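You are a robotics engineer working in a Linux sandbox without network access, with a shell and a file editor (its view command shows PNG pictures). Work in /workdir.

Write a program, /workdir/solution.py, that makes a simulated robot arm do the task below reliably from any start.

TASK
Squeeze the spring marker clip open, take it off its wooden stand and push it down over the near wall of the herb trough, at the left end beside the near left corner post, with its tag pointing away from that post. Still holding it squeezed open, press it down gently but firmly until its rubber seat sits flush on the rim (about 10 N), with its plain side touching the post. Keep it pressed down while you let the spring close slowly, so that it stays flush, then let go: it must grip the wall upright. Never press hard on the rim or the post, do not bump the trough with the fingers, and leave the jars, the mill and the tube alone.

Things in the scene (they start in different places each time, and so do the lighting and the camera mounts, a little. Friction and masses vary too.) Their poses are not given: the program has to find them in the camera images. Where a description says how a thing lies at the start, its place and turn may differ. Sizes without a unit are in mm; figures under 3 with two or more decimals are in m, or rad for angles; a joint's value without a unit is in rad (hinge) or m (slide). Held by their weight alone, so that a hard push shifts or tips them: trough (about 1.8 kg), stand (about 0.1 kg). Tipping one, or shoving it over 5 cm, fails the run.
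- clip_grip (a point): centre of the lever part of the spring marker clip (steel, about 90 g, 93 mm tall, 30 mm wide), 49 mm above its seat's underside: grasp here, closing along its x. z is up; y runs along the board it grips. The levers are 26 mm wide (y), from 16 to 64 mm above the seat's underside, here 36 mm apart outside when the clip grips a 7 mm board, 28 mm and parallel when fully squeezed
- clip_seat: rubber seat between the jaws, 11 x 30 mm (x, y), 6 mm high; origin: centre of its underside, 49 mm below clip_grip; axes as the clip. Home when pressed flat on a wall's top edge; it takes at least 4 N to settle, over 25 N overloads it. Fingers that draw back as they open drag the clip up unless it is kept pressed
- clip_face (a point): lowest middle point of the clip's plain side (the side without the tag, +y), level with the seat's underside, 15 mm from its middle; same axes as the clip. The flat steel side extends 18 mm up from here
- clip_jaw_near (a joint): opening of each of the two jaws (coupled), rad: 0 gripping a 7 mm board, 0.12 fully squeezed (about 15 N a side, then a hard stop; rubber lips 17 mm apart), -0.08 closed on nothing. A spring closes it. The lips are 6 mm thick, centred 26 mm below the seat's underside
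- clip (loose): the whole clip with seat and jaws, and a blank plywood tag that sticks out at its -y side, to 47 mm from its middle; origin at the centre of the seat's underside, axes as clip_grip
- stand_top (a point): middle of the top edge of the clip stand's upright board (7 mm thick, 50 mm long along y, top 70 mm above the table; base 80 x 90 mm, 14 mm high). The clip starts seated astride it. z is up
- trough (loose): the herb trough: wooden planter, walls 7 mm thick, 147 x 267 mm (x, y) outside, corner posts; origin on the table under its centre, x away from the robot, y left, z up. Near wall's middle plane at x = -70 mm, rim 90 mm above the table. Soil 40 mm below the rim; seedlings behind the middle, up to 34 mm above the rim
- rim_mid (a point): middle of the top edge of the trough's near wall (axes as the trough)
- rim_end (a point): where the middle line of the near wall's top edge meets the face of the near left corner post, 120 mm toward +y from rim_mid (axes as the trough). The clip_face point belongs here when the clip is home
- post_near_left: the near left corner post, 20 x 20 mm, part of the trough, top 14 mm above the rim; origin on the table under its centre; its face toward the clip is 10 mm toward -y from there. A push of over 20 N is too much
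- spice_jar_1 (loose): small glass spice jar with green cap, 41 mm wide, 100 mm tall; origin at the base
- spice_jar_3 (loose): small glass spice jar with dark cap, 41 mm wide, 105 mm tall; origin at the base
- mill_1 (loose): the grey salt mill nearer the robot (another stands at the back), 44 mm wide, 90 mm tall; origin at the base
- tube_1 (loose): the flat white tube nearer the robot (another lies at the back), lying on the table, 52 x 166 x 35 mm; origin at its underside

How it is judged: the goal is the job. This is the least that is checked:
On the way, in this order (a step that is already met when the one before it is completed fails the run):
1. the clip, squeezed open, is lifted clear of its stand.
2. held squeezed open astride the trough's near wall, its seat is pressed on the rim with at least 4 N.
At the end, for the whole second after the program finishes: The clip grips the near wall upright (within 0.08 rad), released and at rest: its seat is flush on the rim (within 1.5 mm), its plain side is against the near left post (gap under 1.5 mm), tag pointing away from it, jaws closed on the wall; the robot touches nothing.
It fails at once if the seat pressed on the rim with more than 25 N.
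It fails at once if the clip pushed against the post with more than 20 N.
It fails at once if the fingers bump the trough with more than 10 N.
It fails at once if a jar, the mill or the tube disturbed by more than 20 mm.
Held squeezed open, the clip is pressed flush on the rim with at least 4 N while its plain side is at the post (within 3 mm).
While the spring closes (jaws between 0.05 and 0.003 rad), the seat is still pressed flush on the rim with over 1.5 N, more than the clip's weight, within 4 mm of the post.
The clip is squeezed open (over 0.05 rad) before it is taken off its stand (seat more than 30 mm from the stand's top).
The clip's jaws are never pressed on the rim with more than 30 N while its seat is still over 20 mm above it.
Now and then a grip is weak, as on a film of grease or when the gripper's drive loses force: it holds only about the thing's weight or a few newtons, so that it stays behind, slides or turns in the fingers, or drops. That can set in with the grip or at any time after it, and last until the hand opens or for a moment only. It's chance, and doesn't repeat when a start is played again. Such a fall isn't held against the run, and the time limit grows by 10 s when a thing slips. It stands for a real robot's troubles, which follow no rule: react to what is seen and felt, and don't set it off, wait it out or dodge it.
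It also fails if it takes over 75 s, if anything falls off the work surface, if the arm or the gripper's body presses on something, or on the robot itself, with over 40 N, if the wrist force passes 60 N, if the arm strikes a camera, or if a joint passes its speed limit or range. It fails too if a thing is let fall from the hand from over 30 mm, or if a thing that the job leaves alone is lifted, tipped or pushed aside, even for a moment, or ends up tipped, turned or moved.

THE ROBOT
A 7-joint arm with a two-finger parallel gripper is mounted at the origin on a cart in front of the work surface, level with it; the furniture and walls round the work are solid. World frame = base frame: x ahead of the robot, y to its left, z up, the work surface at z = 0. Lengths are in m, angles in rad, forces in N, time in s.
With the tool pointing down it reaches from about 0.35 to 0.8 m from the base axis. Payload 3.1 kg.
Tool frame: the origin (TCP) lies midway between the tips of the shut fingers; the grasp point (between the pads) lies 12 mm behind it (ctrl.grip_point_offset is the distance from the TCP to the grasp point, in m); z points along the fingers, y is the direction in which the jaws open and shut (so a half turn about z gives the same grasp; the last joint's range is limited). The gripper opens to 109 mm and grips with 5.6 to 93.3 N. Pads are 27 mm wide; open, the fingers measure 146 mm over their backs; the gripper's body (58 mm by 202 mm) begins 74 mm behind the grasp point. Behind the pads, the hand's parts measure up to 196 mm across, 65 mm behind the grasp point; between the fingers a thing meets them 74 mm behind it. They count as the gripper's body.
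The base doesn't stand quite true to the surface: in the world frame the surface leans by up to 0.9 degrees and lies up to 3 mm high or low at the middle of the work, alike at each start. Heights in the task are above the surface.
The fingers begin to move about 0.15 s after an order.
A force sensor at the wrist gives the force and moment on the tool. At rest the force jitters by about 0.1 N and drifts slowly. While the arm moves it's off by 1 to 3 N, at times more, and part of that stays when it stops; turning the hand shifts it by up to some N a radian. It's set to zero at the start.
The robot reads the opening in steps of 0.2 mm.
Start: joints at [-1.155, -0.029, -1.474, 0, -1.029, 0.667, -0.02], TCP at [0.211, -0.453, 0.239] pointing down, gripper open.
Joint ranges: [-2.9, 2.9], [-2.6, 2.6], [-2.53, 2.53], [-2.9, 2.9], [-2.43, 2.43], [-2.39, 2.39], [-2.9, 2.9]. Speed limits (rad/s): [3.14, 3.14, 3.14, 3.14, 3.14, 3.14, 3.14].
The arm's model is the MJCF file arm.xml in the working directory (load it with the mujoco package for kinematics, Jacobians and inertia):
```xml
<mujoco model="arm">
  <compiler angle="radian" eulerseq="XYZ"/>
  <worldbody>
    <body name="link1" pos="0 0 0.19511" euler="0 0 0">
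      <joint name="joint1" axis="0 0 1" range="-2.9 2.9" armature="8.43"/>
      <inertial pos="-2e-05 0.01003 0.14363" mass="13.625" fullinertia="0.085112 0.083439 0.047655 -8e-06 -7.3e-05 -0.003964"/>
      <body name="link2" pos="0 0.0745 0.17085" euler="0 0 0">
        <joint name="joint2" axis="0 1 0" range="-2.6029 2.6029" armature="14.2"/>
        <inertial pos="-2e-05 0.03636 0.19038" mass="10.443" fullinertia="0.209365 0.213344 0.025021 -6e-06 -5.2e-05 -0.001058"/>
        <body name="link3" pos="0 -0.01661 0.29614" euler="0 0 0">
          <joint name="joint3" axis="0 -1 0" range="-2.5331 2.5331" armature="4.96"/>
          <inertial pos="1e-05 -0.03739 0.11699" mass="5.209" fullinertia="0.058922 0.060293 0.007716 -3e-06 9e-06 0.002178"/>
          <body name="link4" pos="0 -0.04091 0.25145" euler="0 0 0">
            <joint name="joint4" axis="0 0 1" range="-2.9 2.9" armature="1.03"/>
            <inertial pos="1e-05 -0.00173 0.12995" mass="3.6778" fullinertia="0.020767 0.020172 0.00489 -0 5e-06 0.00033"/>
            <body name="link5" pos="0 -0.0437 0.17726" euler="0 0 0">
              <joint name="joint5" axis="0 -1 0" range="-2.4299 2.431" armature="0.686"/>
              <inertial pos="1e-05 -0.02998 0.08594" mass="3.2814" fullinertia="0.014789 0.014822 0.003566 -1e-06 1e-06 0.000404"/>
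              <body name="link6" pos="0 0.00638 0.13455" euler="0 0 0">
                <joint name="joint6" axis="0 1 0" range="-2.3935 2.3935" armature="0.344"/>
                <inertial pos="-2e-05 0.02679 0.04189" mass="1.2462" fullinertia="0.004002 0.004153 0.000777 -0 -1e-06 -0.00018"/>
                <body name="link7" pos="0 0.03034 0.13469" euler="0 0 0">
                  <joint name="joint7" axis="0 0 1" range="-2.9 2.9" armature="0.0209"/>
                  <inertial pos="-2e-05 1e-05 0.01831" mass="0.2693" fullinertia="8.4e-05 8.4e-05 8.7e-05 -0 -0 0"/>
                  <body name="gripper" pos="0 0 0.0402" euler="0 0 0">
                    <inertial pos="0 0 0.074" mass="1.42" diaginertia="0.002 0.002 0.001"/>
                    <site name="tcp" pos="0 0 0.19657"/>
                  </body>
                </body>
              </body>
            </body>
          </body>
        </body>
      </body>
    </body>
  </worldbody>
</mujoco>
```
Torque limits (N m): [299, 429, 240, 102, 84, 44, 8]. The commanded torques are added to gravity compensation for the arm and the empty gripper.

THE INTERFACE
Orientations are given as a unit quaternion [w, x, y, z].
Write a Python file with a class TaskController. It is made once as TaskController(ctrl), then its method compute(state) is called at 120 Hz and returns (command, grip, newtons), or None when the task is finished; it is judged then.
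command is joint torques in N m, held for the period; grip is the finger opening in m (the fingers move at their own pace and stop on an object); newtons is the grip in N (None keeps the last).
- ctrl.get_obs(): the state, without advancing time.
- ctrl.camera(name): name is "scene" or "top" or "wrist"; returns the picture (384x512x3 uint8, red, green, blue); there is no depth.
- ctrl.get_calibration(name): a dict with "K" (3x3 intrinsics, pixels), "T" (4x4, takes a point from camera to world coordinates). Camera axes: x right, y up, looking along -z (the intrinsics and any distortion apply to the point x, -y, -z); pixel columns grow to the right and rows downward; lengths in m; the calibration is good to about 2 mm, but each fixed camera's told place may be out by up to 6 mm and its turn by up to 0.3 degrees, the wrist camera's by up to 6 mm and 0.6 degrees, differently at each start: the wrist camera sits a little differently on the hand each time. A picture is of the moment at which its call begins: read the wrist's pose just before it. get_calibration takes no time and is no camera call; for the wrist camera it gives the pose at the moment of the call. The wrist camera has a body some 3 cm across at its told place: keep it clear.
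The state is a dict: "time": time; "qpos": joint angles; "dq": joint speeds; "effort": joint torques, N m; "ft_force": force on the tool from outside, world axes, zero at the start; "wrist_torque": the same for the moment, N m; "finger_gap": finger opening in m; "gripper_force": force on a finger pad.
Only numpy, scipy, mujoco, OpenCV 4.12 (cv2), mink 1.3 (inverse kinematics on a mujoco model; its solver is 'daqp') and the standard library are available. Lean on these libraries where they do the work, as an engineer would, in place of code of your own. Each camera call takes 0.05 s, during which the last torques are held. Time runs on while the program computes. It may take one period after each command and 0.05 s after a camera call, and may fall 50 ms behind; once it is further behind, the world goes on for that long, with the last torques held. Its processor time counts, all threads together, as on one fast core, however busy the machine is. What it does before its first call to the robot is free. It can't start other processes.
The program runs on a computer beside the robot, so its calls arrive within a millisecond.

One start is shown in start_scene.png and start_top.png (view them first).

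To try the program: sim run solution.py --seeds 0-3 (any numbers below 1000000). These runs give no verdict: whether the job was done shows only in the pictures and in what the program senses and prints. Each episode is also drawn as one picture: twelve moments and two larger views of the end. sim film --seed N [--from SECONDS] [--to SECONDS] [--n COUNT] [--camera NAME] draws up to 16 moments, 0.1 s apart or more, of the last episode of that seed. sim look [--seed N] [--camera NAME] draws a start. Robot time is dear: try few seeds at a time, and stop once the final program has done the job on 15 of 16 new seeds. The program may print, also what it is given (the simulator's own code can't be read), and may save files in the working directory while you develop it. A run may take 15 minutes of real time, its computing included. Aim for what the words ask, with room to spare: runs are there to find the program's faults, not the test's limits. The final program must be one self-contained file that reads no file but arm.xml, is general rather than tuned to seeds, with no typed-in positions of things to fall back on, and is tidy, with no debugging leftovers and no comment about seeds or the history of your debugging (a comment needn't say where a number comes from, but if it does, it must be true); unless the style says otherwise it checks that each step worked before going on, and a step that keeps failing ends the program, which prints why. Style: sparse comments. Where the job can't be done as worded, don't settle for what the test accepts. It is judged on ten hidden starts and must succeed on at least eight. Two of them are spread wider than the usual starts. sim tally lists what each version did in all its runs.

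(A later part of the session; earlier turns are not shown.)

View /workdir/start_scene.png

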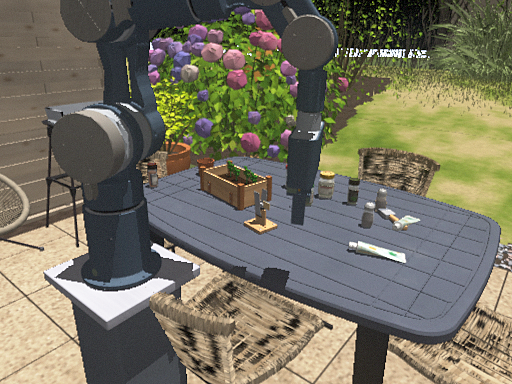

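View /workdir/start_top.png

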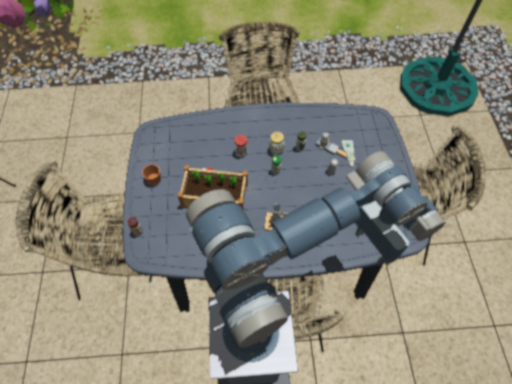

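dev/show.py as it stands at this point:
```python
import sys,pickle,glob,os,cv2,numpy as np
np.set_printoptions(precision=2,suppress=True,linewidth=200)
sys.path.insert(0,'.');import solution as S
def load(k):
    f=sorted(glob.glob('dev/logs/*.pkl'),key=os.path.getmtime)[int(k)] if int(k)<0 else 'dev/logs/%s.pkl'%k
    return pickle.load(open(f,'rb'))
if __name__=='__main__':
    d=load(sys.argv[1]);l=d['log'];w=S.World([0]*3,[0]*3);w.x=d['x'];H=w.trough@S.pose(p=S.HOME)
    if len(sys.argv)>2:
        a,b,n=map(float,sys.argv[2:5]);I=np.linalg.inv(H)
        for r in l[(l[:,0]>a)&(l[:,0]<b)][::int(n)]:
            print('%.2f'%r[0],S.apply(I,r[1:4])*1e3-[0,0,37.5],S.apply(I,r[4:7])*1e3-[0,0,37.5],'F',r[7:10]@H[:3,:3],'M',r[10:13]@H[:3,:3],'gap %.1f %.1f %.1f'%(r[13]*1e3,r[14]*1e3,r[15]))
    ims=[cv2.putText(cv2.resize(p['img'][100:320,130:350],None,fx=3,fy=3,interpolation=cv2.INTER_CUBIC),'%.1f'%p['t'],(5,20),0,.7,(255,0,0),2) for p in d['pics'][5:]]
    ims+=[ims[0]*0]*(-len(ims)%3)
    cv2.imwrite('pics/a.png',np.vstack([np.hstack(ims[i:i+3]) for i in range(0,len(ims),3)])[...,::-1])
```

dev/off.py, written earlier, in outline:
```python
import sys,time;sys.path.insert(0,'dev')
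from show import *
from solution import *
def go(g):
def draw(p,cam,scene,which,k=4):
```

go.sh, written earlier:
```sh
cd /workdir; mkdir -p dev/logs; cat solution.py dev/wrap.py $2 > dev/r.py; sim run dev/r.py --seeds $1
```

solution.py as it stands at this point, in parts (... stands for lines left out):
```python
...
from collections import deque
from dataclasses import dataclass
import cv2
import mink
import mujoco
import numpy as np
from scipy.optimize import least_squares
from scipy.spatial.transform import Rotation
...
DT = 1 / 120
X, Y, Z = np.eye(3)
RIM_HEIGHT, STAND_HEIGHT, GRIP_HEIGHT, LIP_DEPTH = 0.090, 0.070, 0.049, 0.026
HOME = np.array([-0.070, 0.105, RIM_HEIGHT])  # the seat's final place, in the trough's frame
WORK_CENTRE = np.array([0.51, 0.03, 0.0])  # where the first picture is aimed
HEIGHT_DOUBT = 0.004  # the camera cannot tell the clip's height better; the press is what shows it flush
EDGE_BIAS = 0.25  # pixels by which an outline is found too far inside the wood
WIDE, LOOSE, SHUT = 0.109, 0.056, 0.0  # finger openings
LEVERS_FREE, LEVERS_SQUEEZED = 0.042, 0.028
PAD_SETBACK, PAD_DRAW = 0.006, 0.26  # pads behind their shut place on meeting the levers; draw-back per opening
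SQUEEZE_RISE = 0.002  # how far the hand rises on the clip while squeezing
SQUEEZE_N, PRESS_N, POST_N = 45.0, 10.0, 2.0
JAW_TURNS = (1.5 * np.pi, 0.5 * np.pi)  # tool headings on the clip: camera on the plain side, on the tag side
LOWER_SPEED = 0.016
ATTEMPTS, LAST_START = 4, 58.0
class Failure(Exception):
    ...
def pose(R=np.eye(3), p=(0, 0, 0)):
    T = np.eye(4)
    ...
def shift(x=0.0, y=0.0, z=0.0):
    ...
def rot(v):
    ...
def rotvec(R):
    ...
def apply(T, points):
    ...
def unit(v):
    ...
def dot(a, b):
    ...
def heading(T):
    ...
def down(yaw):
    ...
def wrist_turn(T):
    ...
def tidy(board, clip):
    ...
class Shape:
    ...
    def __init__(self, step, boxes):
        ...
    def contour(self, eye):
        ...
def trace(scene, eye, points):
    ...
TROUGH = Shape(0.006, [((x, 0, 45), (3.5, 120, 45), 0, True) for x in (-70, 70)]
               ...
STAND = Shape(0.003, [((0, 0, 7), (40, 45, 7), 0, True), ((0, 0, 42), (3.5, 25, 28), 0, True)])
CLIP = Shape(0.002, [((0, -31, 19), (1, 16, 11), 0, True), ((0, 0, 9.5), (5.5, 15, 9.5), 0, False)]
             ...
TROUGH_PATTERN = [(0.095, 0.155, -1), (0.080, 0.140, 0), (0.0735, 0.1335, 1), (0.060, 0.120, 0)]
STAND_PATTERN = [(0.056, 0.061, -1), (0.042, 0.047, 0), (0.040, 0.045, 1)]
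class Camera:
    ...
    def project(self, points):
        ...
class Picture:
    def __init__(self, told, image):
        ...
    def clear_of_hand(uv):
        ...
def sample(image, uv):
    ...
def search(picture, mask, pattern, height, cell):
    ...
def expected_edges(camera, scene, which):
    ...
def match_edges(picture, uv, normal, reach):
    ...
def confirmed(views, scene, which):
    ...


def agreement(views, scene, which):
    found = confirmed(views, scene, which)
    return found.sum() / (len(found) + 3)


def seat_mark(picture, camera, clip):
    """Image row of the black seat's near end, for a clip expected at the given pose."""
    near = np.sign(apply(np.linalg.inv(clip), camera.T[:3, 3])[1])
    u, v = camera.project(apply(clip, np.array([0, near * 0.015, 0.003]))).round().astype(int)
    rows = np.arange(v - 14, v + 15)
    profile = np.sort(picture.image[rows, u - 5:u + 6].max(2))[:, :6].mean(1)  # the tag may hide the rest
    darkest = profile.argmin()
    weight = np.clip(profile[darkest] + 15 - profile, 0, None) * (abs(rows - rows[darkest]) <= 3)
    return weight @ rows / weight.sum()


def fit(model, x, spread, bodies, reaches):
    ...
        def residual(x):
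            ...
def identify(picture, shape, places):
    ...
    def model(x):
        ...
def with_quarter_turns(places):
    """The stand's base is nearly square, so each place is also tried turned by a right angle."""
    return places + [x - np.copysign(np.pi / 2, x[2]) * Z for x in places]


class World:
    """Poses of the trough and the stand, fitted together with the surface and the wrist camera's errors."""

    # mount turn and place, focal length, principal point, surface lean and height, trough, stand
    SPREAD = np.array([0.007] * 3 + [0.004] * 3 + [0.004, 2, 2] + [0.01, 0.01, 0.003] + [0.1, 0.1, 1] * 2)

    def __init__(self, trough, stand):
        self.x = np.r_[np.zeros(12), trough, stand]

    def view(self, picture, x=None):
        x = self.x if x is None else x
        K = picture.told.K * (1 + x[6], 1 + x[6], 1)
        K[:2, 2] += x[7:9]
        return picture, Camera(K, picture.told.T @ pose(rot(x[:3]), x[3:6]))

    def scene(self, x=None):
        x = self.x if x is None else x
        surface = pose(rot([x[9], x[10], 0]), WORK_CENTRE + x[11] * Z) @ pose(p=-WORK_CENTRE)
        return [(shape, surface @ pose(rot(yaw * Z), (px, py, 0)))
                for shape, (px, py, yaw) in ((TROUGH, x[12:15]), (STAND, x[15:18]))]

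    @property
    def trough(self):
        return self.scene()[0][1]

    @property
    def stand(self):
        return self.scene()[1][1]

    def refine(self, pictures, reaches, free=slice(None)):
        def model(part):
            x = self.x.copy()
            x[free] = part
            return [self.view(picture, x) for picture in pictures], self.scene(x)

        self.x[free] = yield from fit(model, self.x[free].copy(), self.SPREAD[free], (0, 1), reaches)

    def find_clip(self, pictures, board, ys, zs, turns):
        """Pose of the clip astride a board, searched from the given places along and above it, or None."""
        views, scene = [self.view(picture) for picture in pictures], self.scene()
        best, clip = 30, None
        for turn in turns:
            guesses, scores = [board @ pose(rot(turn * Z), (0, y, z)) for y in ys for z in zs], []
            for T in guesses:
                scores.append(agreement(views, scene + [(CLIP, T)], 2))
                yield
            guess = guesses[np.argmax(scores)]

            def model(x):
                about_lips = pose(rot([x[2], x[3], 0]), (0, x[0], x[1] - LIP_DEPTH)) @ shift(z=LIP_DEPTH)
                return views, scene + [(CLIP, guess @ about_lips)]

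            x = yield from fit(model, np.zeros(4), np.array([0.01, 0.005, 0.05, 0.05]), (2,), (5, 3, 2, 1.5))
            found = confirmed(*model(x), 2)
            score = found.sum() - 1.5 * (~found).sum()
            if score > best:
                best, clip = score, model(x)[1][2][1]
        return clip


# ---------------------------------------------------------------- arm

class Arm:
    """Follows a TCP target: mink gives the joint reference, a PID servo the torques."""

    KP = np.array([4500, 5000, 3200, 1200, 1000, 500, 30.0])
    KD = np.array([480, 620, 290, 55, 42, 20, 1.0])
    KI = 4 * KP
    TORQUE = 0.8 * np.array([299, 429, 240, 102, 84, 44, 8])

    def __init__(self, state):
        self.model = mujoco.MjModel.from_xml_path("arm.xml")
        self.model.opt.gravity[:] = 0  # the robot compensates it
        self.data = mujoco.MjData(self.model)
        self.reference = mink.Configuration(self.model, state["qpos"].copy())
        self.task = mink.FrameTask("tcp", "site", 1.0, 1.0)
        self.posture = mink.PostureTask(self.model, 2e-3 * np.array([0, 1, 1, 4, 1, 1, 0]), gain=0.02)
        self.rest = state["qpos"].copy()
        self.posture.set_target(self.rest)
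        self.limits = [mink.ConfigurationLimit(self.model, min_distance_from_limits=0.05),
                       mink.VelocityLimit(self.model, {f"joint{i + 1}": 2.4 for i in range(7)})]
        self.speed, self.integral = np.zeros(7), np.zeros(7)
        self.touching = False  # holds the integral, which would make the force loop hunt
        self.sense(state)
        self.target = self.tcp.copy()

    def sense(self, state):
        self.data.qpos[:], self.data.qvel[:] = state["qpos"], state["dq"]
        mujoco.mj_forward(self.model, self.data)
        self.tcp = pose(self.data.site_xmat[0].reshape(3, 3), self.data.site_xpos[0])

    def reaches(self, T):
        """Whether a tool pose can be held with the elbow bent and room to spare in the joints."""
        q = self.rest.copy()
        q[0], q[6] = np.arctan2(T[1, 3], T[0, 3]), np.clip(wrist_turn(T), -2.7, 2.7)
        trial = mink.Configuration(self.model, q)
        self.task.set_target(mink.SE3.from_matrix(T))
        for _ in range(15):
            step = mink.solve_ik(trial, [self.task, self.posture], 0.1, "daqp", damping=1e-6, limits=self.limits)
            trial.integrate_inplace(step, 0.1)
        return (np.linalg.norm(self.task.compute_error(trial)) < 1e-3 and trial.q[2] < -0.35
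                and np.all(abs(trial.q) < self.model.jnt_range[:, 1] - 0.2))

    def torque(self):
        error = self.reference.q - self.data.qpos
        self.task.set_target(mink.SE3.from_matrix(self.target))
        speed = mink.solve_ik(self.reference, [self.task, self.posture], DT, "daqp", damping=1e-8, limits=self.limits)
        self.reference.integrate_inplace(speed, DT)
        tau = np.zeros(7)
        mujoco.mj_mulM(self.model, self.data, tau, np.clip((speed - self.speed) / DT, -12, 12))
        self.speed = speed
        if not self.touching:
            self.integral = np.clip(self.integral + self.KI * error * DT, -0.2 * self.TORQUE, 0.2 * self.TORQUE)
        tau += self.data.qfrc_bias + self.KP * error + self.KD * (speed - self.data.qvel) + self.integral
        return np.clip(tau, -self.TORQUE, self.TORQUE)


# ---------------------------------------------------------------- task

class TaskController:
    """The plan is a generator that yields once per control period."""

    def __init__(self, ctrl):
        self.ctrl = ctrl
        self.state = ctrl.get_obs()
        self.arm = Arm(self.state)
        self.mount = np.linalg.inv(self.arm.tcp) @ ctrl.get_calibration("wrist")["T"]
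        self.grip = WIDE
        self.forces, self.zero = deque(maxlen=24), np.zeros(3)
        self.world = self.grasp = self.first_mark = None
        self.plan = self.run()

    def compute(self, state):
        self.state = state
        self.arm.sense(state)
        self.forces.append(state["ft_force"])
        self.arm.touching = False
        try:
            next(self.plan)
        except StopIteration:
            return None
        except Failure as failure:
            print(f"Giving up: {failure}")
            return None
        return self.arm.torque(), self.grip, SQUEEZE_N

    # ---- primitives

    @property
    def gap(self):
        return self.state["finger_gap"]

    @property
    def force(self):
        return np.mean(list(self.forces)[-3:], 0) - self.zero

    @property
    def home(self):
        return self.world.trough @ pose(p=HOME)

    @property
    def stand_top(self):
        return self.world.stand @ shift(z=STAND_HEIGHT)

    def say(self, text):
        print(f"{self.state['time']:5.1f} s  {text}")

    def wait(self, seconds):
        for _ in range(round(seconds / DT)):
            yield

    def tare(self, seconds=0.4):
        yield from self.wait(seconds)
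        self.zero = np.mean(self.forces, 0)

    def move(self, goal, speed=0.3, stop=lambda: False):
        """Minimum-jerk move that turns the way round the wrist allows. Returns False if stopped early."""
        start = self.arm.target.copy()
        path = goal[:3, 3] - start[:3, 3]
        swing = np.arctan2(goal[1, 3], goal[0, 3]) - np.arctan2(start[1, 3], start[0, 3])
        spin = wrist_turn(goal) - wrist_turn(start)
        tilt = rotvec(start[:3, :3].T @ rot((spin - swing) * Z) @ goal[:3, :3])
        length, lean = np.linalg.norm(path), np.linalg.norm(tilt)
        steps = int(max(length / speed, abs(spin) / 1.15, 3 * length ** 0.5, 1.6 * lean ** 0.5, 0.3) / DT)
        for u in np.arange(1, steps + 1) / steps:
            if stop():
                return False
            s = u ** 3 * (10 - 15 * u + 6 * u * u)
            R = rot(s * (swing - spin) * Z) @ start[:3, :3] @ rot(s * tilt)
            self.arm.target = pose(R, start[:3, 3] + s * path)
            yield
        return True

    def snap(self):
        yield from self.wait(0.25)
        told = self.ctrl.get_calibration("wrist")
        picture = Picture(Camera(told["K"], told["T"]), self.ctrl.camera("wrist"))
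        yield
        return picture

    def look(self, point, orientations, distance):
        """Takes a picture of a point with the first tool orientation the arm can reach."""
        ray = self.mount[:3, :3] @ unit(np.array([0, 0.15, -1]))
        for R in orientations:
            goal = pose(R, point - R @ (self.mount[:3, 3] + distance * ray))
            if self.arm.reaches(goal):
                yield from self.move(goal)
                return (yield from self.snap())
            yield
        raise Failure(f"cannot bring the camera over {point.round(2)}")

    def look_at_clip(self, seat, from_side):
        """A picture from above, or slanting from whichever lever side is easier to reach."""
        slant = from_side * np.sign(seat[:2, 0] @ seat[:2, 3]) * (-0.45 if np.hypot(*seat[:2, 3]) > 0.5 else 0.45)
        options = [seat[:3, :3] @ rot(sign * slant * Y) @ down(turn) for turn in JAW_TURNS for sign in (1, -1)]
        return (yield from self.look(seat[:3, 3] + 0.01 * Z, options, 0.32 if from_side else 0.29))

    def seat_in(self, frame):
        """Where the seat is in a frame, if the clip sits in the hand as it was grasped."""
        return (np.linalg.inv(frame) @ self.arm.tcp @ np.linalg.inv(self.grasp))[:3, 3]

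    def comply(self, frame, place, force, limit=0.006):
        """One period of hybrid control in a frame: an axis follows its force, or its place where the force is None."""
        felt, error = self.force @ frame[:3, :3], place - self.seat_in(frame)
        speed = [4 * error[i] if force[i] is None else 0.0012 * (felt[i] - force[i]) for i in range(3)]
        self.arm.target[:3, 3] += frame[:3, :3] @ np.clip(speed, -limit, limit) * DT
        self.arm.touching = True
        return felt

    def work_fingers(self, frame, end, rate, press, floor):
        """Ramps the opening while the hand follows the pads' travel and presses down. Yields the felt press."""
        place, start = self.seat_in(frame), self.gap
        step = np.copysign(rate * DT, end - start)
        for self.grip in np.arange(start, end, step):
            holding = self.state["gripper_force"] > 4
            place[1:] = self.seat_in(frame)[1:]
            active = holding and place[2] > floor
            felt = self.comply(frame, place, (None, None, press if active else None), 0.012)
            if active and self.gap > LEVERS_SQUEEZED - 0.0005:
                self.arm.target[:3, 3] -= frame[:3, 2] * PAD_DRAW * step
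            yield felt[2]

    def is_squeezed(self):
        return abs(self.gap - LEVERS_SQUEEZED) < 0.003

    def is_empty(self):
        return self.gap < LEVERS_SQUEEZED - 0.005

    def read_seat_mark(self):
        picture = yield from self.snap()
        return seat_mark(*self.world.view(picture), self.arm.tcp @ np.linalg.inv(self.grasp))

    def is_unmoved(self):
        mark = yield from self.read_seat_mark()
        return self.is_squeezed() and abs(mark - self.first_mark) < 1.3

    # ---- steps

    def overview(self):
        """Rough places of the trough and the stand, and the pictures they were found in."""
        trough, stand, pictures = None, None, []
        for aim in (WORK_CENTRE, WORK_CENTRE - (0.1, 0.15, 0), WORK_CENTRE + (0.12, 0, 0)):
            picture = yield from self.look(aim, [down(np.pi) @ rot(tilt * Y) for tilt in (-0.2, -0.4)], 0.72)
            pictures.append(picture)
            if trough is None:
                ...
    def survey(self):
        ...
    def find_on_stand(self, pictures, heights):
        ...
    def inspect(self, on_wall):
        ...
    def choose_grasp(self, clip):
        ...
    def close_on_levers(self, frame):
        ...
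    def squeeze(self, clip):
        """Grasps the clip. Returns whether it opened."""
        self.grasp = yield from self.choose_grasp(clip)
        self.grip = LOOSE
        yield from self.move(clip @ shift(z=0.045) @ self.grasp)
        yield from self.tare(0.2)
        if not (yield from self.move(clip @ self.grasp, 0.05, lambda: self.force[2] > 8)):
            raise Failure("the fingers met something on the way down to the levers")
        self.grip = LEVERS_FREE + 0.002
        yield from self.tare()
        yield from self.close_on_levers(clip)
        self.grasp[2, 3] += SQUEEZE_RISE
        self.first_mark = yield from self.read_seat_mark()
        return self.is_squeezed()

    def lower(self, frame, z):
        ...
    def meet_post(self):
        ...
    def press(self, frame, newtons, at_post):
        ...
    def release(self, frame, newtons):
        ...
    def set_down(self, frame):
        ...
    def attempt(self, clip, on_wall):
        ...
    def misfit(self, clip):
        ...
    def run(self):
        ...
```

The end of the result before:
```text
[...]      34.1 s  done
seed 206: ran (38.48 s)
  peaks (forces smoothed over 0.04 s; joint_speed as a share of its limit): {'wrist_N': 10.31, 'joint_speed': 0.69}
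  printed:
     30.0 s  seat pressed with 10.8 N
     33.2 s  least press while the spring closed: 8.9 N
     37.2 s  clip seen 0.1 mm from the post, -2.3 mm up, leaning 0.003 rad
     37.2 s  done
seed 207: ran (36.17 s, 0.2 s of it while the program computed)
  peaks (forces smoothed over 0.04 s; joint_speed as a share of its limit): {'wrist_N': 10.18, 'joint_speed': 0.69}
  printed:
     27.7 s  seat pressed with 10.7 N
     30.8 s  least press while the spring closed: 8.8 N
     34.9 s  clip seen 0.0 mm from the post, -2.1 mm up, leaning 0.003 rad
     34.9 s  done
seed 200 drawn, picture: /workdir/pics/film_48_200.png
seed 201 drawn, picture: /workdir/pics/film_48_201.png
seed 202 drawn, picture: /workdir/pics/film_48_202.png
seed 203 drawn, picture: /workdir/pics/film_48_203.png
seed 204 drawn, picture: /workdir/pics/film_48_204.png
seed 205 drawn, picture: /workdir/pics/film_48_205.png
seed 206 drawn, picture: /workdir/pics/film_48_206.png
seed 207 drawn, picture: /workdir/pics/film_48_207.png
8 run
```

```bash
cd /workdir; cat > dev/stop.py <<'E'
_TC2 = TaskController
class TaskController(_TC2):
    def is_unmoved(s):
        m = yield from s.read_seat_mark()
        print(s.first_mark, m, s.gap)
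        return True
    def lower(s, *a):
        raise Failure('enough'); yield
E
sh dev/go.sh 103 dev/stop.py | cut -c1-150; python - <<'E'
import sys;sys.path.insert(0,'dev')
from show import *
fs=sorted(glob.glob('dev/logs/*.pkl'),key=os.path.getmtime)
rows=[]
for f in [fs[-1],fs[1],fs[5],fs[7],fs[12]]:
    d=pickle.load(open(f,'rb'))
    rows.append(np.vstack([cv2.resize(p['img'][180:265,205:275],None,fx=6,fy=6,interpolation=cv2.INTER_CUBIC) for p in d['pics'][5:8]]))
cv2.imwrite('pics/b.png',np.hstack(rows)[...,::-1])
E
```

View /workdir/pics/b.png

```text
seed 103: ran (23.87 s)
  peaks (forces smoothed over 0.04 s; joint_speed as a share of its limit): {'wrist_N': 5.7, 'joint_speed': 0.69}
  printed:
    dev/logs/18468200.pkl
    207.08196721311475 207.06995884773661 0.027250000000000003
    207.08196721311475 206.78787878787878 0.027250000000000003
    Giving up: enough
seed 103 drawn, picture: /workdir/pics/film_49_103.png
1 run
```

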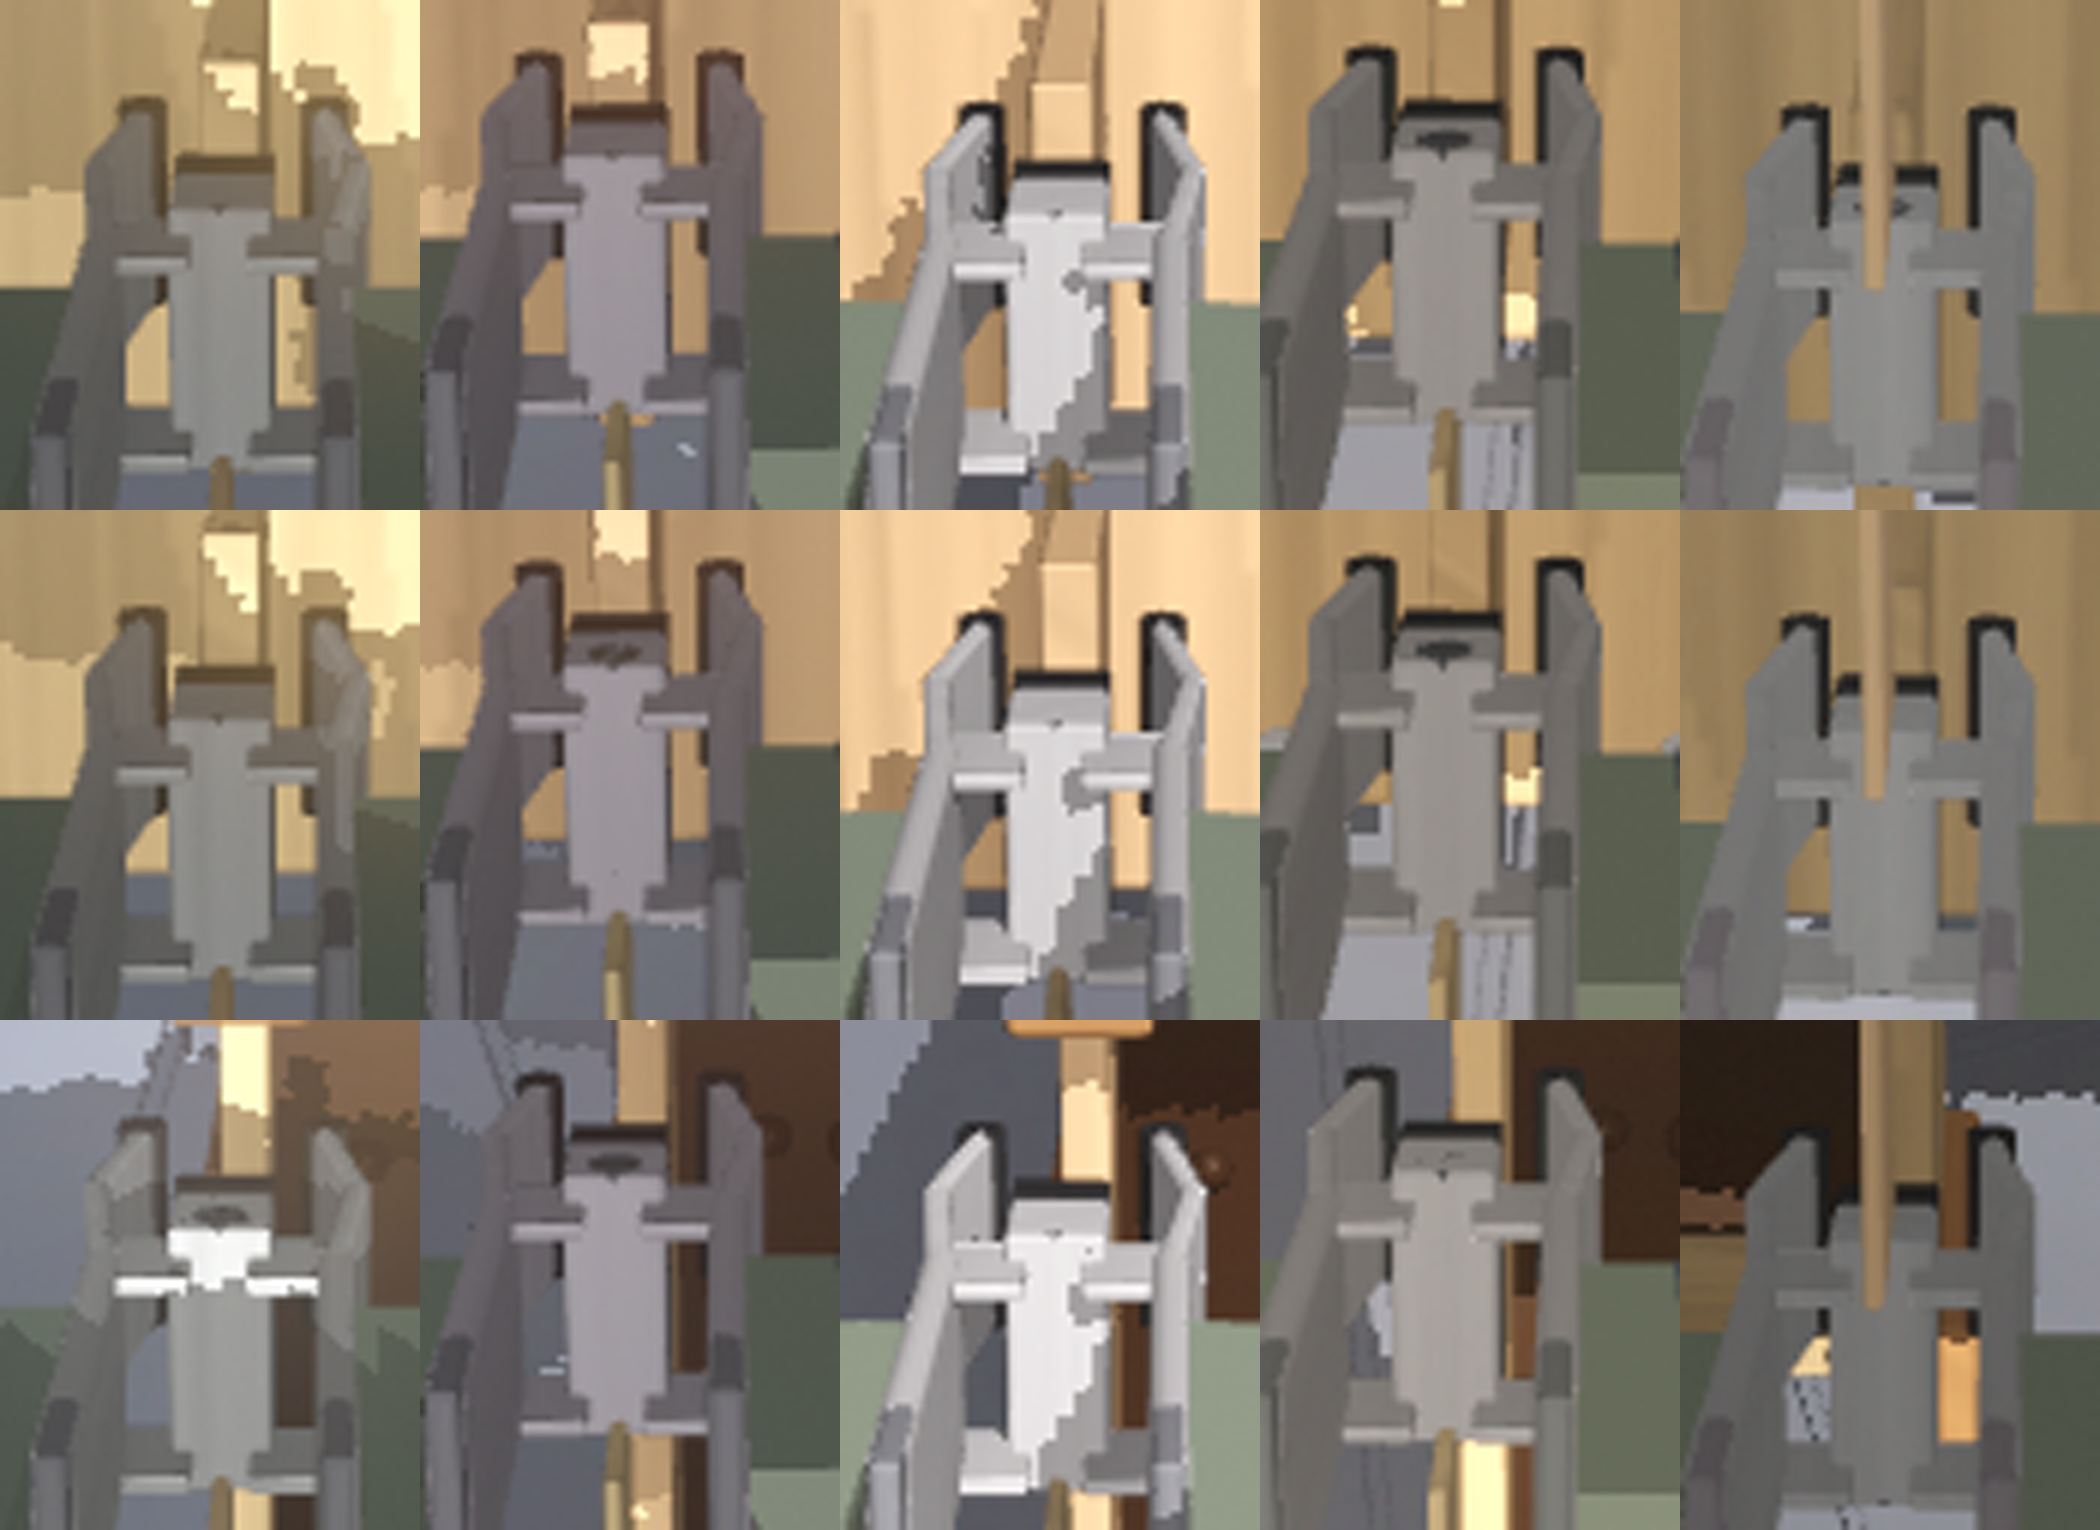

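```bash
cd /workdir; python - <<'E'
s=open('solution.py').read()
def rep(a,b):
    global s
    assert s.count(a)==1,(a,s.count(a)); s=s.replace(a,b)
def cut(a,b,new):
    global s
    i=s.index(a);j=s.index(b,i);s=s[:i]+new+s[j:]
cut("def seat_mark","def fit(",'''def slip_between(first, second, pixel):
    """How many rows the held clip's body, which starts at a pixel, has moved between two pictures."""
    (u, v), reach = pixel.round().astype(int), 12
    before, after = (np.tanh(abs(cv2.Sobel(picture.image[..., 2], cv2.CV_32F, 0, 1)) / 60)[:, u - 15:u + 16]
                     for picture in (first, second))
    match = cv2.matchTemplate(after[v - 4 - reach:v + 56 + reach], before[v - 4:v + 56], cv2.TM_CCOEFF_NORMED)
    return abs(match.argmax() - reach) if match.max() > 0.25 else reach


''')
cut("    def read_seat_mark","    # ---- steps",'''    def is_unmoved(self):
        """Whether the clip is still squeezed and sits in the hand as it did when grasped."""
        picture = yield from self.snap()
        seat_end = apply(self.arm.tcp @ np.linalg.inv(self.grasp), 0.003 * Z) - 0.015 * self.arm.tcp[:3, 0]
        pixel = self.world.view(picture)[1].project(seat_end)
        return self.is_squeezed() and slip_between(self.grasp_picture, picture, pixel) < 2

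''')
rep("self.first_mark = yield from self.read_seat_mark()","self.grasp_picture = yield from self.snap()")
rep("self.first_mark = None","self.grasp_picture = None")
open('solution.py','w').write(s)
E
cat > dev/sl.py <<'E'
import sys;sys.path.insert(0,'dev')
from show import *
from off import P
from solution import *
mt=cv2.matchTemplate;last=[]
def spy(*a):
    last.append(mt(*a).ravel());return last[-1]
cv2.matchTemplate=spy
for f in sorted(glob.glob('dev/logs/*.pkl'),key=os.path.getmtime):
    d=pickle.load(open(f,'rb'));w=World([0]*3,[0]*3);w.x=d['x']
    ps=[p for p in d['pics'][5:] if p['gap']<.03][:3]
    if len(ps)<2: continue
    out=[]
    for p in ps[1:]:
        T=p['tcp'];px=w.view(P(p))[1].project(apply(T,np.array([-.015,0,.0305])))
        r=slip_between(P(ps[0]),P(p),px);m=last[-1];q=dict(p,img=np.roll(p['img'],-3,0))
        out.append('%d peak %.2f other %.2f shifted %d'%(r,m[12],np.delete(m,[11,12,13]).max(),slip_between(P(ps[0]),P(q),px)))
    print(f[9:],px.round(),out)
E
python dev/sl.py
```

```text
2158917.pkl [239. 202.] ['0 peak 0.86 other 0.38 shifted 3', '0 peak 0.86 other 0.38 shifted 3']
2162581.pkl [238. 198.] ['0 peak 0.87 other 0.42 shifted 3', '0 peak 0.86 other 0.41 shifted 3']
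2164079.pkl [243. 201.] ['0 peak 0.86 other 0.31 shifted 3', '0 peak 0.77 other 0.27 shifted 3']
2164087.pkl [236. 199.] ['0 peak 0.96 other 0.47 shifted 3', '0 peak 0.89 other 0.40 shifted 3']
2164084.pkl [242. 207.] ['0 peak 0.75 other 0.30 shifted 3', '0 peak 0.79 other 0.30 shifted 3']
2164695.pkl [239. 205.] ['0 peak 0.91 other 0.30 shifted 3', '0 peak 0.86 other 0.29 shifted 3']
2165116.pkl [237. 197.] ['0 peak 0.89 other 0.36 shifted 3', '0 peak 0.81 other 0.33 shifted 3']
2165087.pkl [237. 207.] ['0 peak 0.84 other 0.27 shifted 3', '0 peak 0.71 other 0.28 shifted 3']
2165084.pkl [229. 202.] ['0 peak 0.84 other 0.35 shifted 3', '0 peak 0.77 other 0.29 shifted 3']
2168686.pkl [237. 208.] ['0 peak 0.82 other 0.28 shifted 3', '0 peak 0.73 other 0.26 shifted 3']
2168688.pkl [231. 207.] ['0 peak 0.81 other 0.32 shifted 3', '0 peak 0.77 other 0.33 shifted 3']
2170560.pkl [239. 208.] ['0 peak 0.93 other 0.30 shifted 3', '0 peak 0.80 other 0.22 shifted 3']
2171682.pkl [231. 207.] ['0 peak 0.86 other 0.26 shifted 3', '0 peak 0.79 other 0.28 shifted 3']
2172442.pkl [238. 203.] ['0 peak 0.86 other 0.29 shifted 3', '0 peak 0.61 other 0.23 shifted 3']
17388458.pkl [238. 199.] ['0 peak 0.78 other 0.29 shifted 3', '0 peak 0.68 other 0.24 shifted 3']
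17476064.pkl [239. 203.] ['0 peak 0.89 other 0.27 shifted 3', '0 peak 0.73 other 0.30 shifted 3']
18468200.pkl [242. 205.] ['0 peak 0.93 other 0.27 shifted 3', '0 peak 0.79 other 0.33 shifted 3']
```

```bash
cd /workdir; sim run solution.py --seeds 103 2>&1 | cut -c1-170; sim run solution.py --seeds 300-307 2>&1 | cut -c1-170
```

```text
seed 103: ran (38.21 s)
  peaks (forces smoothed over 0.04 s; joint_speed as a share of its limit): {'wrist_N': 9.9, 'joint_speed': 0.69}
  printed:
     29.7 s  seat pressed with 10.4 N
     32.9 s  least press while the spring closed: 9.1 N
     36.9 s  clip seen -0.3 mm from the post, -1.7 mm up, leaning 0.006 rad
     36.9 s  done
seed 103 drawn, picture: /workdir/pics/film_50_103.png
1 run
seed 300: ran (36.19 s)
  peaks (forces smoothed over 0.04 s; joint_speed as a share of its limit): {'wrist_N': 10.36, 'joint_speed': 0.69}
  printed:
     27.7 s  seat pressed with 10.7 N
     30.9 s  least press while the spring closed: 8.8 N
     34.9 s  clip seen -0.1 mm from the post, -1.7 mm up, leaning 0.002 rad
     34.9 s  done
seed 301: ran (36.36 s)
  peaks (forces smoothed over 0.04 s; joint_speed as a share of its limit): {'wrist_N': 9.99, 'joint_speed': 0.69}
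  printed:
     27.9 s  seat pressed with 10.4 N
     31.0 s  least press while the spring closed: 9.3 N
     35.1 s  clip seen -0.2 mm from the post, -2.1 mm up, leaning 0.001 rad
     35.1 s  done
seed 302: ran (35.65 s, 0.05 s of it while the program computed)
  peaks (forces smoothed over 0.04 s; joint_speed as a share of its limit): {'wrist_N': 10.49, 'joint_speed': 0.69}
  printed:
     27.2 s  seat pressed with 10.7 N
     30.3 s  least press while the spring closed: 9.1 N
     34.4 s  clip seen -0.4 mm from the post, -1.7 mm up, leaning 0.003 rad
     34.4 s  done
seed 303: ran (38.1 s)
  peaks (forces smoothed over 0.04 s; joint_speed as a share of its limit): {'wrist_N': 10.35, 'joint_speed': 0.69}
  printed:
     29.6 s  seat pressed with 10.5 N
     32.8 s  least press while the spring closed: 9.0 N
     36.8 s  clip seen -0.1 mm from the post, -2.3 mm up, leaning 0.003 rad
     36.8 s  done
seed 304: ran (35.43 s)
  peaks (forces smoothed over 0.04 s; joint_speed as a share of its limit): {'wrist_N': 9.89, 'joint_speed': 0.69}
  printed:
     27.0 s  seat pressed with 10.3 N
     30.1 s  least press while the spring closed: 9.1 N
     34.1 s  clip seen 0.1 mm from the post, -1.7 mm up, leaning 0.005 rad
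     34.1 s  done
seed 305: ran (36.39 s)
  peaks (forces smoothed over 0.04 s; joint_speed as a share of its limit): {'wrist_N': 10.62, 'joint_speed': 0.69}
  printed:
     27.9 s  seat pressed with 10.8 N
     31.1 s  least press while the spring closed: 9.2 N
     35.1 s  clip seen -0.2 mm from the post, -1.7 mm up, leaning 0.000 rad
     35.1 s  done
seed 306: ran (34.91 s)
  peaks (forces smoothed over 0.04 s; joint_speed as a share of its limit): {'wrist_N': 9.95, 'joint_speed': 0.69}
  printed:
     26.4 s  seat pressed with 10.3 N
     29.6 s  least press while the spring closed: 9.4 N
     33.6 s  clip seen -0.1 mm from the post, -2.0 mm up, leaning 0.002 rad
     33.6 s  done
seed 307: ran (38.38 s)
  peaks (forces smoothed over 0.04 s; joint_speed as a share of its limit): {'wrist_N': 10.0, 'joint_speed': 0.69}
  printed:
     29.9 s  seat pressed with 10.3 N
     33.0 s  least press while the spring closed: 9.3 N
     37.1 s  clip seen -0.1 mm from the post, -2.1 mm up, leaning 0.003 rad
     37.1 s  done
seed 300 drawn, picture: /workdir/pics/film_58_300.png
seed 301 drawn, picture: /workdir/pics/film_58_301.png
seed 302 drawn, picture: /workdir/pics/film_58_302.png
seed 303 drawn, picture: /workdir/pics/film_58_303.png
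seed 304 drawn, picture: /workdir/pics/film_58_304.png
seed 305 drawn, picture: /workdir/pics/film_58_305.png
seed 306 drawn, picture: /workdir/pics/film_58_306.png
seed 307 drawn, picture: /workdir/pics/film_58_307.png
8 run
```

```bash
cd /workdir; sim run solution.py --seeds 308-315 2>&1 | cut -c1-170
```

View /workdir/pics/film_58_303.png

```text
seed 308: ran (14.23 s, 0.06 s of it while the program computed)
  peaks (forces smoothed over 0.04 s; joint_speed as a share of its limit): {'wrist_N': 3.04, 'joint_speed': 0.69}
  printed:
    Giving up: the stand is not where it seemed to be
seed 309: ran (35.63 s)
  peaks (forces smoothed over 0.04 s; joint_speed as a share of its limit): {'wrist_N': 10.16, 'joint_speed': 0.69}
  printed:
     27.2 s  seat pressed with 10.2 N
     30.3 s  least press while the spring closed: 9.4 N
     34.3 s  clip seen 0.1 mm from the post, -1.9 mm up, leaning 0.007 rad
     34.3 s  done
seed 310: ran (35.48 s)
  peaks (forces smoothed over 0.04 s; joint_speed as a share of its limit): {'wrist_N': 10.95, 'joint_speed': 0.69}
  printed:
     27.0 s  seat pressed with 10.6 N
     30.2 s  least press while the spring closed: 8.9 N
     34.2 s  clip seen 0.0 mm from the post, -0.4 mm up, leaning 0.008 rad
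     34.2 s  done
seed 311: ran (35.27 s, 0.05 s of it while the program computed)
  peaks (forces smoothed over 0.04 s; joint_speed as a share of its limit): {'wrist_N': 9.99, 'joint_speed': 0.69}
  printed:
     26.8 s  seat pressed with 10.5 N
     29.9 s  least press while the spring closed: 9.2 N
     34.0 s  clip seen -0.4 mm from the post, -1.6 mm up, leaning 0.001 rad
     34.0 s  done
seed 312: ran (36.58 s)
  peaks (forces smoothed over 0.04 s; joint_speed as a share of its limit): {'wrist_N': 10.51, 'joint_speed': 0.69}
  printed:
     28.1 s  seat pressed with 10.7 N
     31.3 s  least press while the spring closed: 8.8 N
     35.3 s  clip seen -0.3 mm from the post, -3.2 mm up, leaning 0.003 rad
     35.3 s  done
seed 313: ran (35.96 s)
  peaks (forces smoothed over 0.04 s; joint_speed as a share of its limit): {'wrist_N': 10.01, 'joint_speed': 0.69}
  printed:
     27.5 s  seat pressed with 10.4 N
     30.6 s  least press while the spring closed: 9.1 N
     34.7 s  clip seen 0.0 mm from the post, -2.0 mm up, leaning 0.002 rad
     34.7 s  done
seed 314: ran (36.76 s)
  peaks (forces smoothed over 0.04 s; joint_speed as a share of its limit): {'wrist_N': 10.4, 'joint_speed': 0.69}
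  printed:
     28.3 s  seat pressed with 10.9 N
     31.4 s  least press while the spring closed: 8.8 N
     35.5 s  clip seen -0.1 mm from the post, -1.8 mm up, leaning 0.003 rad
     35.5 s  done
seed 315: ran (36.22 s)
  peaks (forces smoothed over 0.04 s; joint_speed as a share of its limit): {'wrist_N': 10.27, 'joint_speed': 0.69}
  printed:
     27.7 s  seat pressed with 10.7 N
     30.9 s  least press while the spring closed: 9.0 N
     34.9 s  clip seen -0.3 mm from the post, -2.7 mm up, leaning 0.004 rad
     34.9 s  done
seed 308 drawn, picture: /workdir/pics/film_66_308.png
seed 309 drawn, picture: /workdir/pics/film_66_309.png
seed 310 drawn, picture: /workdir/pics/film_66_310.png
seed 311 drawn, picture: /workdir/pics/film_66_311.png
seed 312 drawn, picture: /workdir/pics/film_66_312.png
seed 313 drawn, picture: /workdir/pics/film_66_313.png
seed 314 drawn, picture: /workdir/pics/film_66_314.png
seed 315 drawn, picture: /workdir/pics/film_66_315.png
8 run
```

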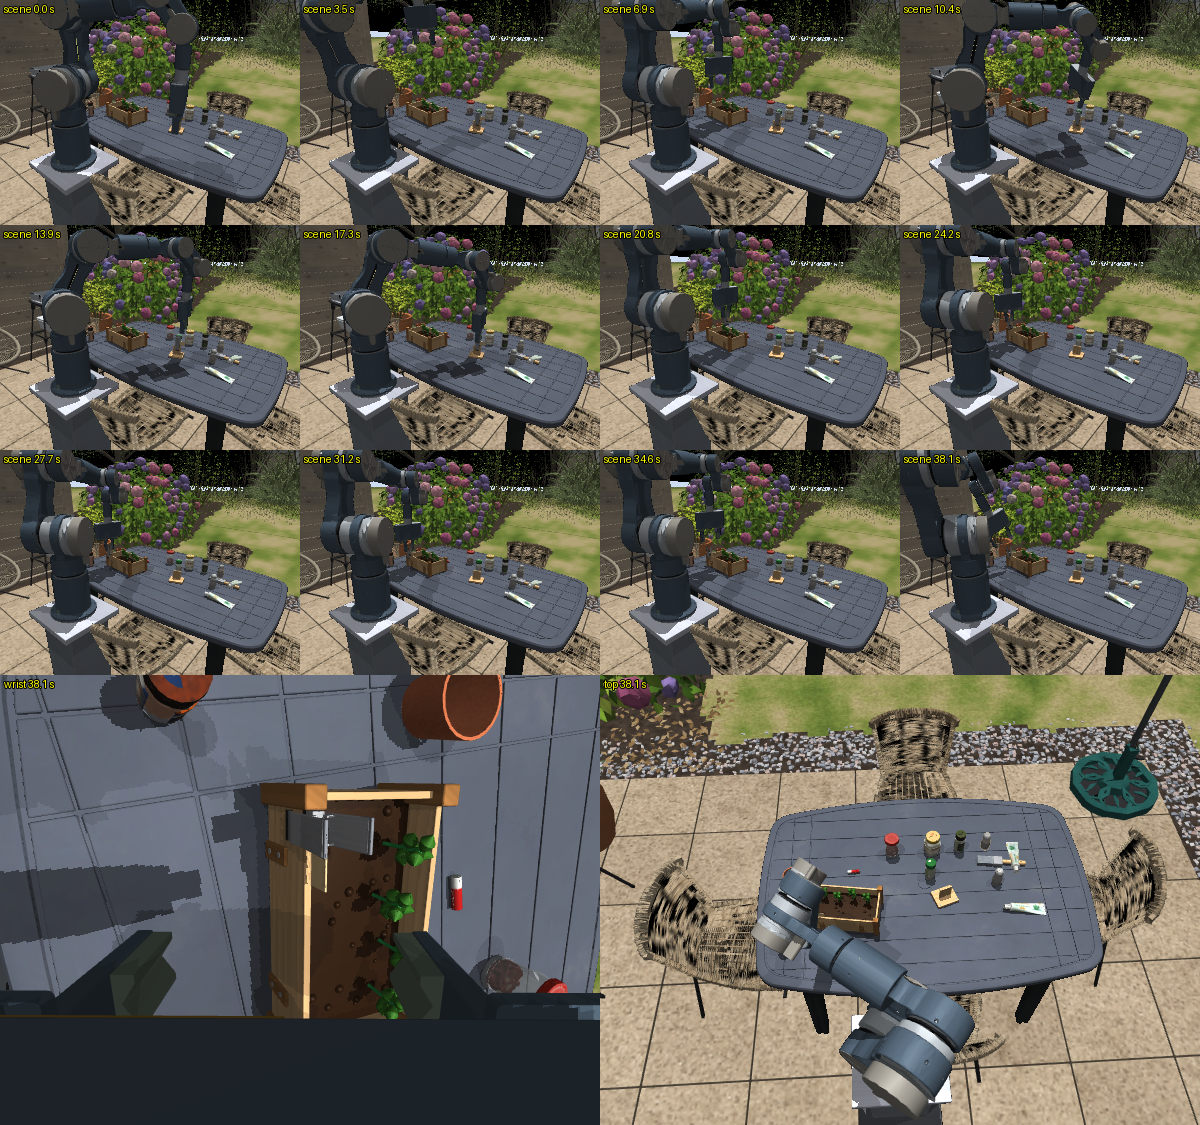

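View /workdir/pics/film_66_308.png

```bash
cd /workdir; sim film --seed 308 --from 2.3 --to 2.6 --n 1 --camera wrist; sim tally | tail -12
```

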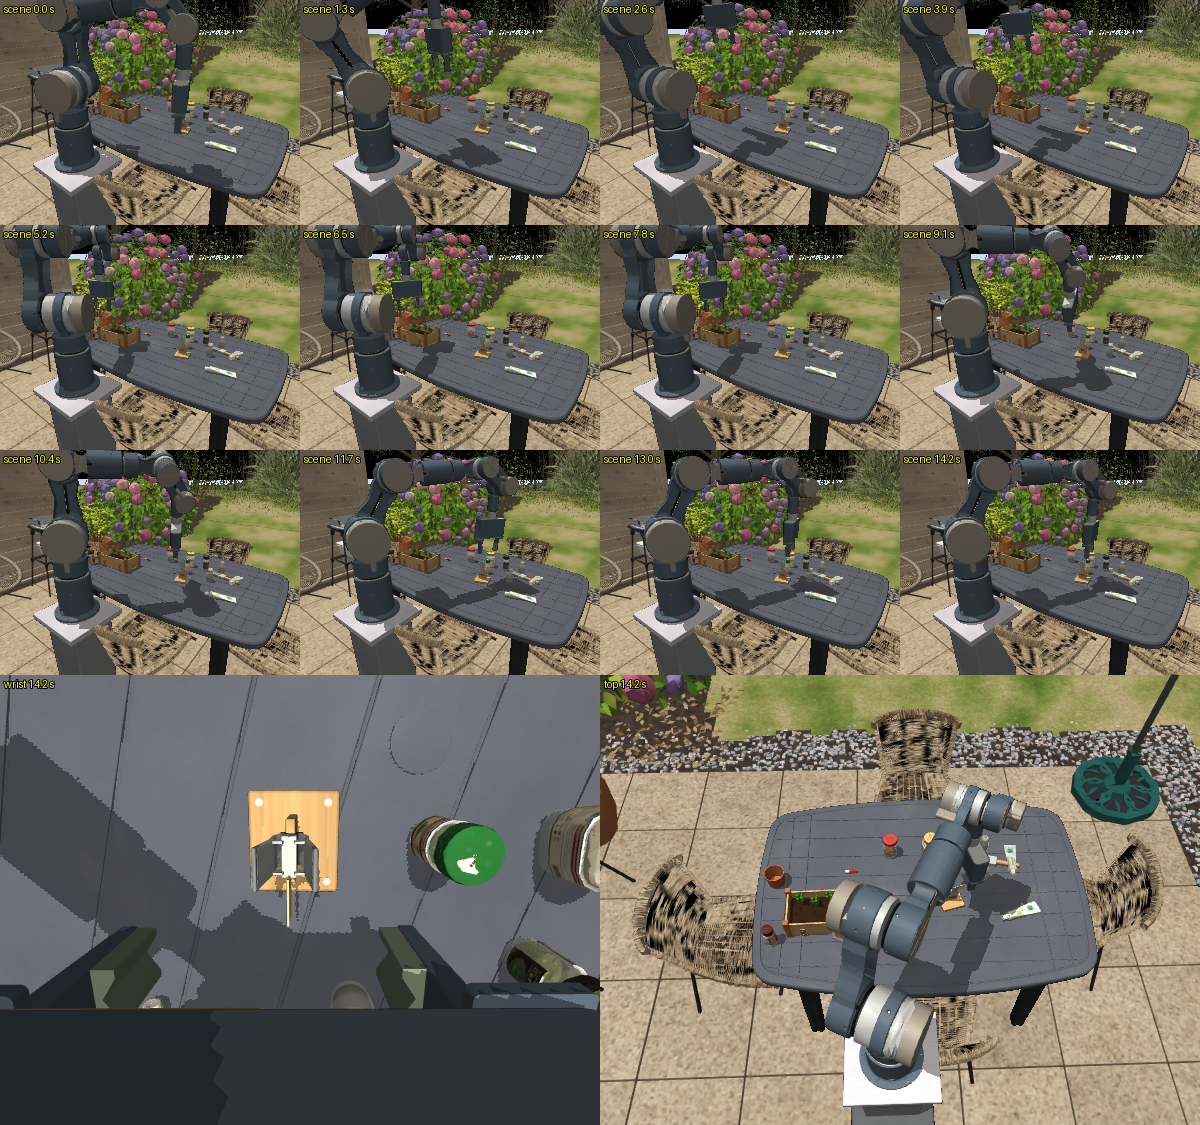

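```text
picture: /workdir/pics/part_1_308.png
version 7, dev/r.py: 8 runs, on seeds 10-17; peak wrist force 18 N, highest fall 0 mm, largest shift of a thing to be left alone 1 mm
version 8, dev/r.py: 3 runs, on seeds 1,10,16; peak wrist force 11 N, highest fall 0 mm, largest shift of a thing to be left alone 1 mm
version 9, dev/r.py: 1 runs, on seeds 18; peak wrist force 10 N, highest fall 0 mm, largest shift of a thing to be left alone 1 mm
version 10, dev/r.py: 1 runs, on seeds 1; peak wrist force 10 N, highest fall 0 mm, largest shift of a thing to be left alone 0 mm
version 11, dev/r.py: 1 runs, on seeds 20; peak wrist force 10 N, highest fall 0 mm, largest shift of a thing to be left alone 1 mm
version 12, dev/r.py: 1 runs, on seeds 21; peak wrist force 11 N, highest fall 0 mm, largest shift of a thing to be left alone 1 mm
version 13, dev/r.py: 1 runs, on seeds 22; peak wrist force 12 N, highest fall 0 mm, largest shift of a thing to be left alone 1 mm
version 14, solution.py: 8 runs, on seeds 100-107; peak wrist force 12 N, highest fall 0 mm, largest shift of a thing to be left alone 1 mm
version 15, dev/r.py: 2 runs, on seeds 100,103; peak wrist force 3 N, highest fall 0 mm, largest shift of a thing to be left alone 1 mm
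version 16, solution.py: 10 runs, on seeds 100,103,200-207; peak wrist force 12 N, highest fall 0 mm, largest shift of a thing to be left alone 1 mm
version 17, dev/r.py: 1 runs, on seeds 103; peak wrist force 6 N, highest fall 0 mm, largest shift of a thing to be left alone 0 mm
version 18, solution.py as it stands: 17 runs, on seeds 103,300-315; peak wrist force 11 N, highest fall 0 mm, largest shift of a thing to be left alone 1 mm
```

```bash
cd /workdir; grep -n "print\|seed\|open(\|pickle" solution.py; awk 'length>120' solution.py; sed -n 1,32p solution.py; wc -l solution.py; sim tally | head -3
```

```text
444:            print(f"Giving up: {failure}")
467:        print(f"{self.state['time']:5.1f} s  {text}")
"""Moves the spring marker clip from its stand to the near wall of the herb trough."""
from collections import deque
from dataclasses import dataclass

import cv2
import mink
import mujoco
import numpy as np
from scipy.optimize import least_squares
from scipy.spatial.transform import Rotation

cv2.setNumThreads(1)

DT = 1 / 120
X, Y, Z = np.eye(3)

RIM_HEIGHT, STAND_HEIGHT, GRIP_HEIGHT, LIP_DEPTH = 0.090, 0.070, 0.049, 0.026
HOME = np.array([-0.070, 0.105, RIM_HEIGHT])  # the seat's final place, in the trough's frame
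WORK_CENTRE = np.array([0.51, 0.03, 0.0])  # where the first picture is aimed
HEIGHT_DOUBT = 0.004  # the camera cannot tell the clip's height better; the press is what shows it flush
EDGE_BIAS = 0.25  # pixels by which an outline is found too far inside the wood

WIDE, LOOSE, SHUT = 0.109, 0.056, 0.0  # finger openings
LEVERS_FREE, LEVERS_SQUEEZED = 0.042, 0.028
PAD_SETBACK, PAD_DRAW = 0.006, 0.26  # pads behind their shut place on meeting the levers; draw-back per opening
SQUEEZE_RISE = 0.002  # how far the hand rises on the clip while squeezing
SQUEEZE_N, PRESS_N, POST_N = 45.0, 10.0, 2.0
JAW_TURNS = (1.5 * np.pi, 0.5 * np.pi)  # tool headings on the clip: camera on the plain side, on the tag side
LOWER_SPEED = 0.016
ATTEMPTS, LAST_START = 4, 58.0


768 solution.py
versions 1-6: 12 runs
version 7, dev/r.py: 8 runs, on seeds 10-17; peak wrist force 18 N, highest fall 0 mm, largest shift of a thing to be left alone 1 mm
version 8, dev/r.py: 3 runs, on seeds 1,10,16; peak wrist force 11 N, highest fall 0 mm, largest shift of a thing to be left alone 1 mm
```

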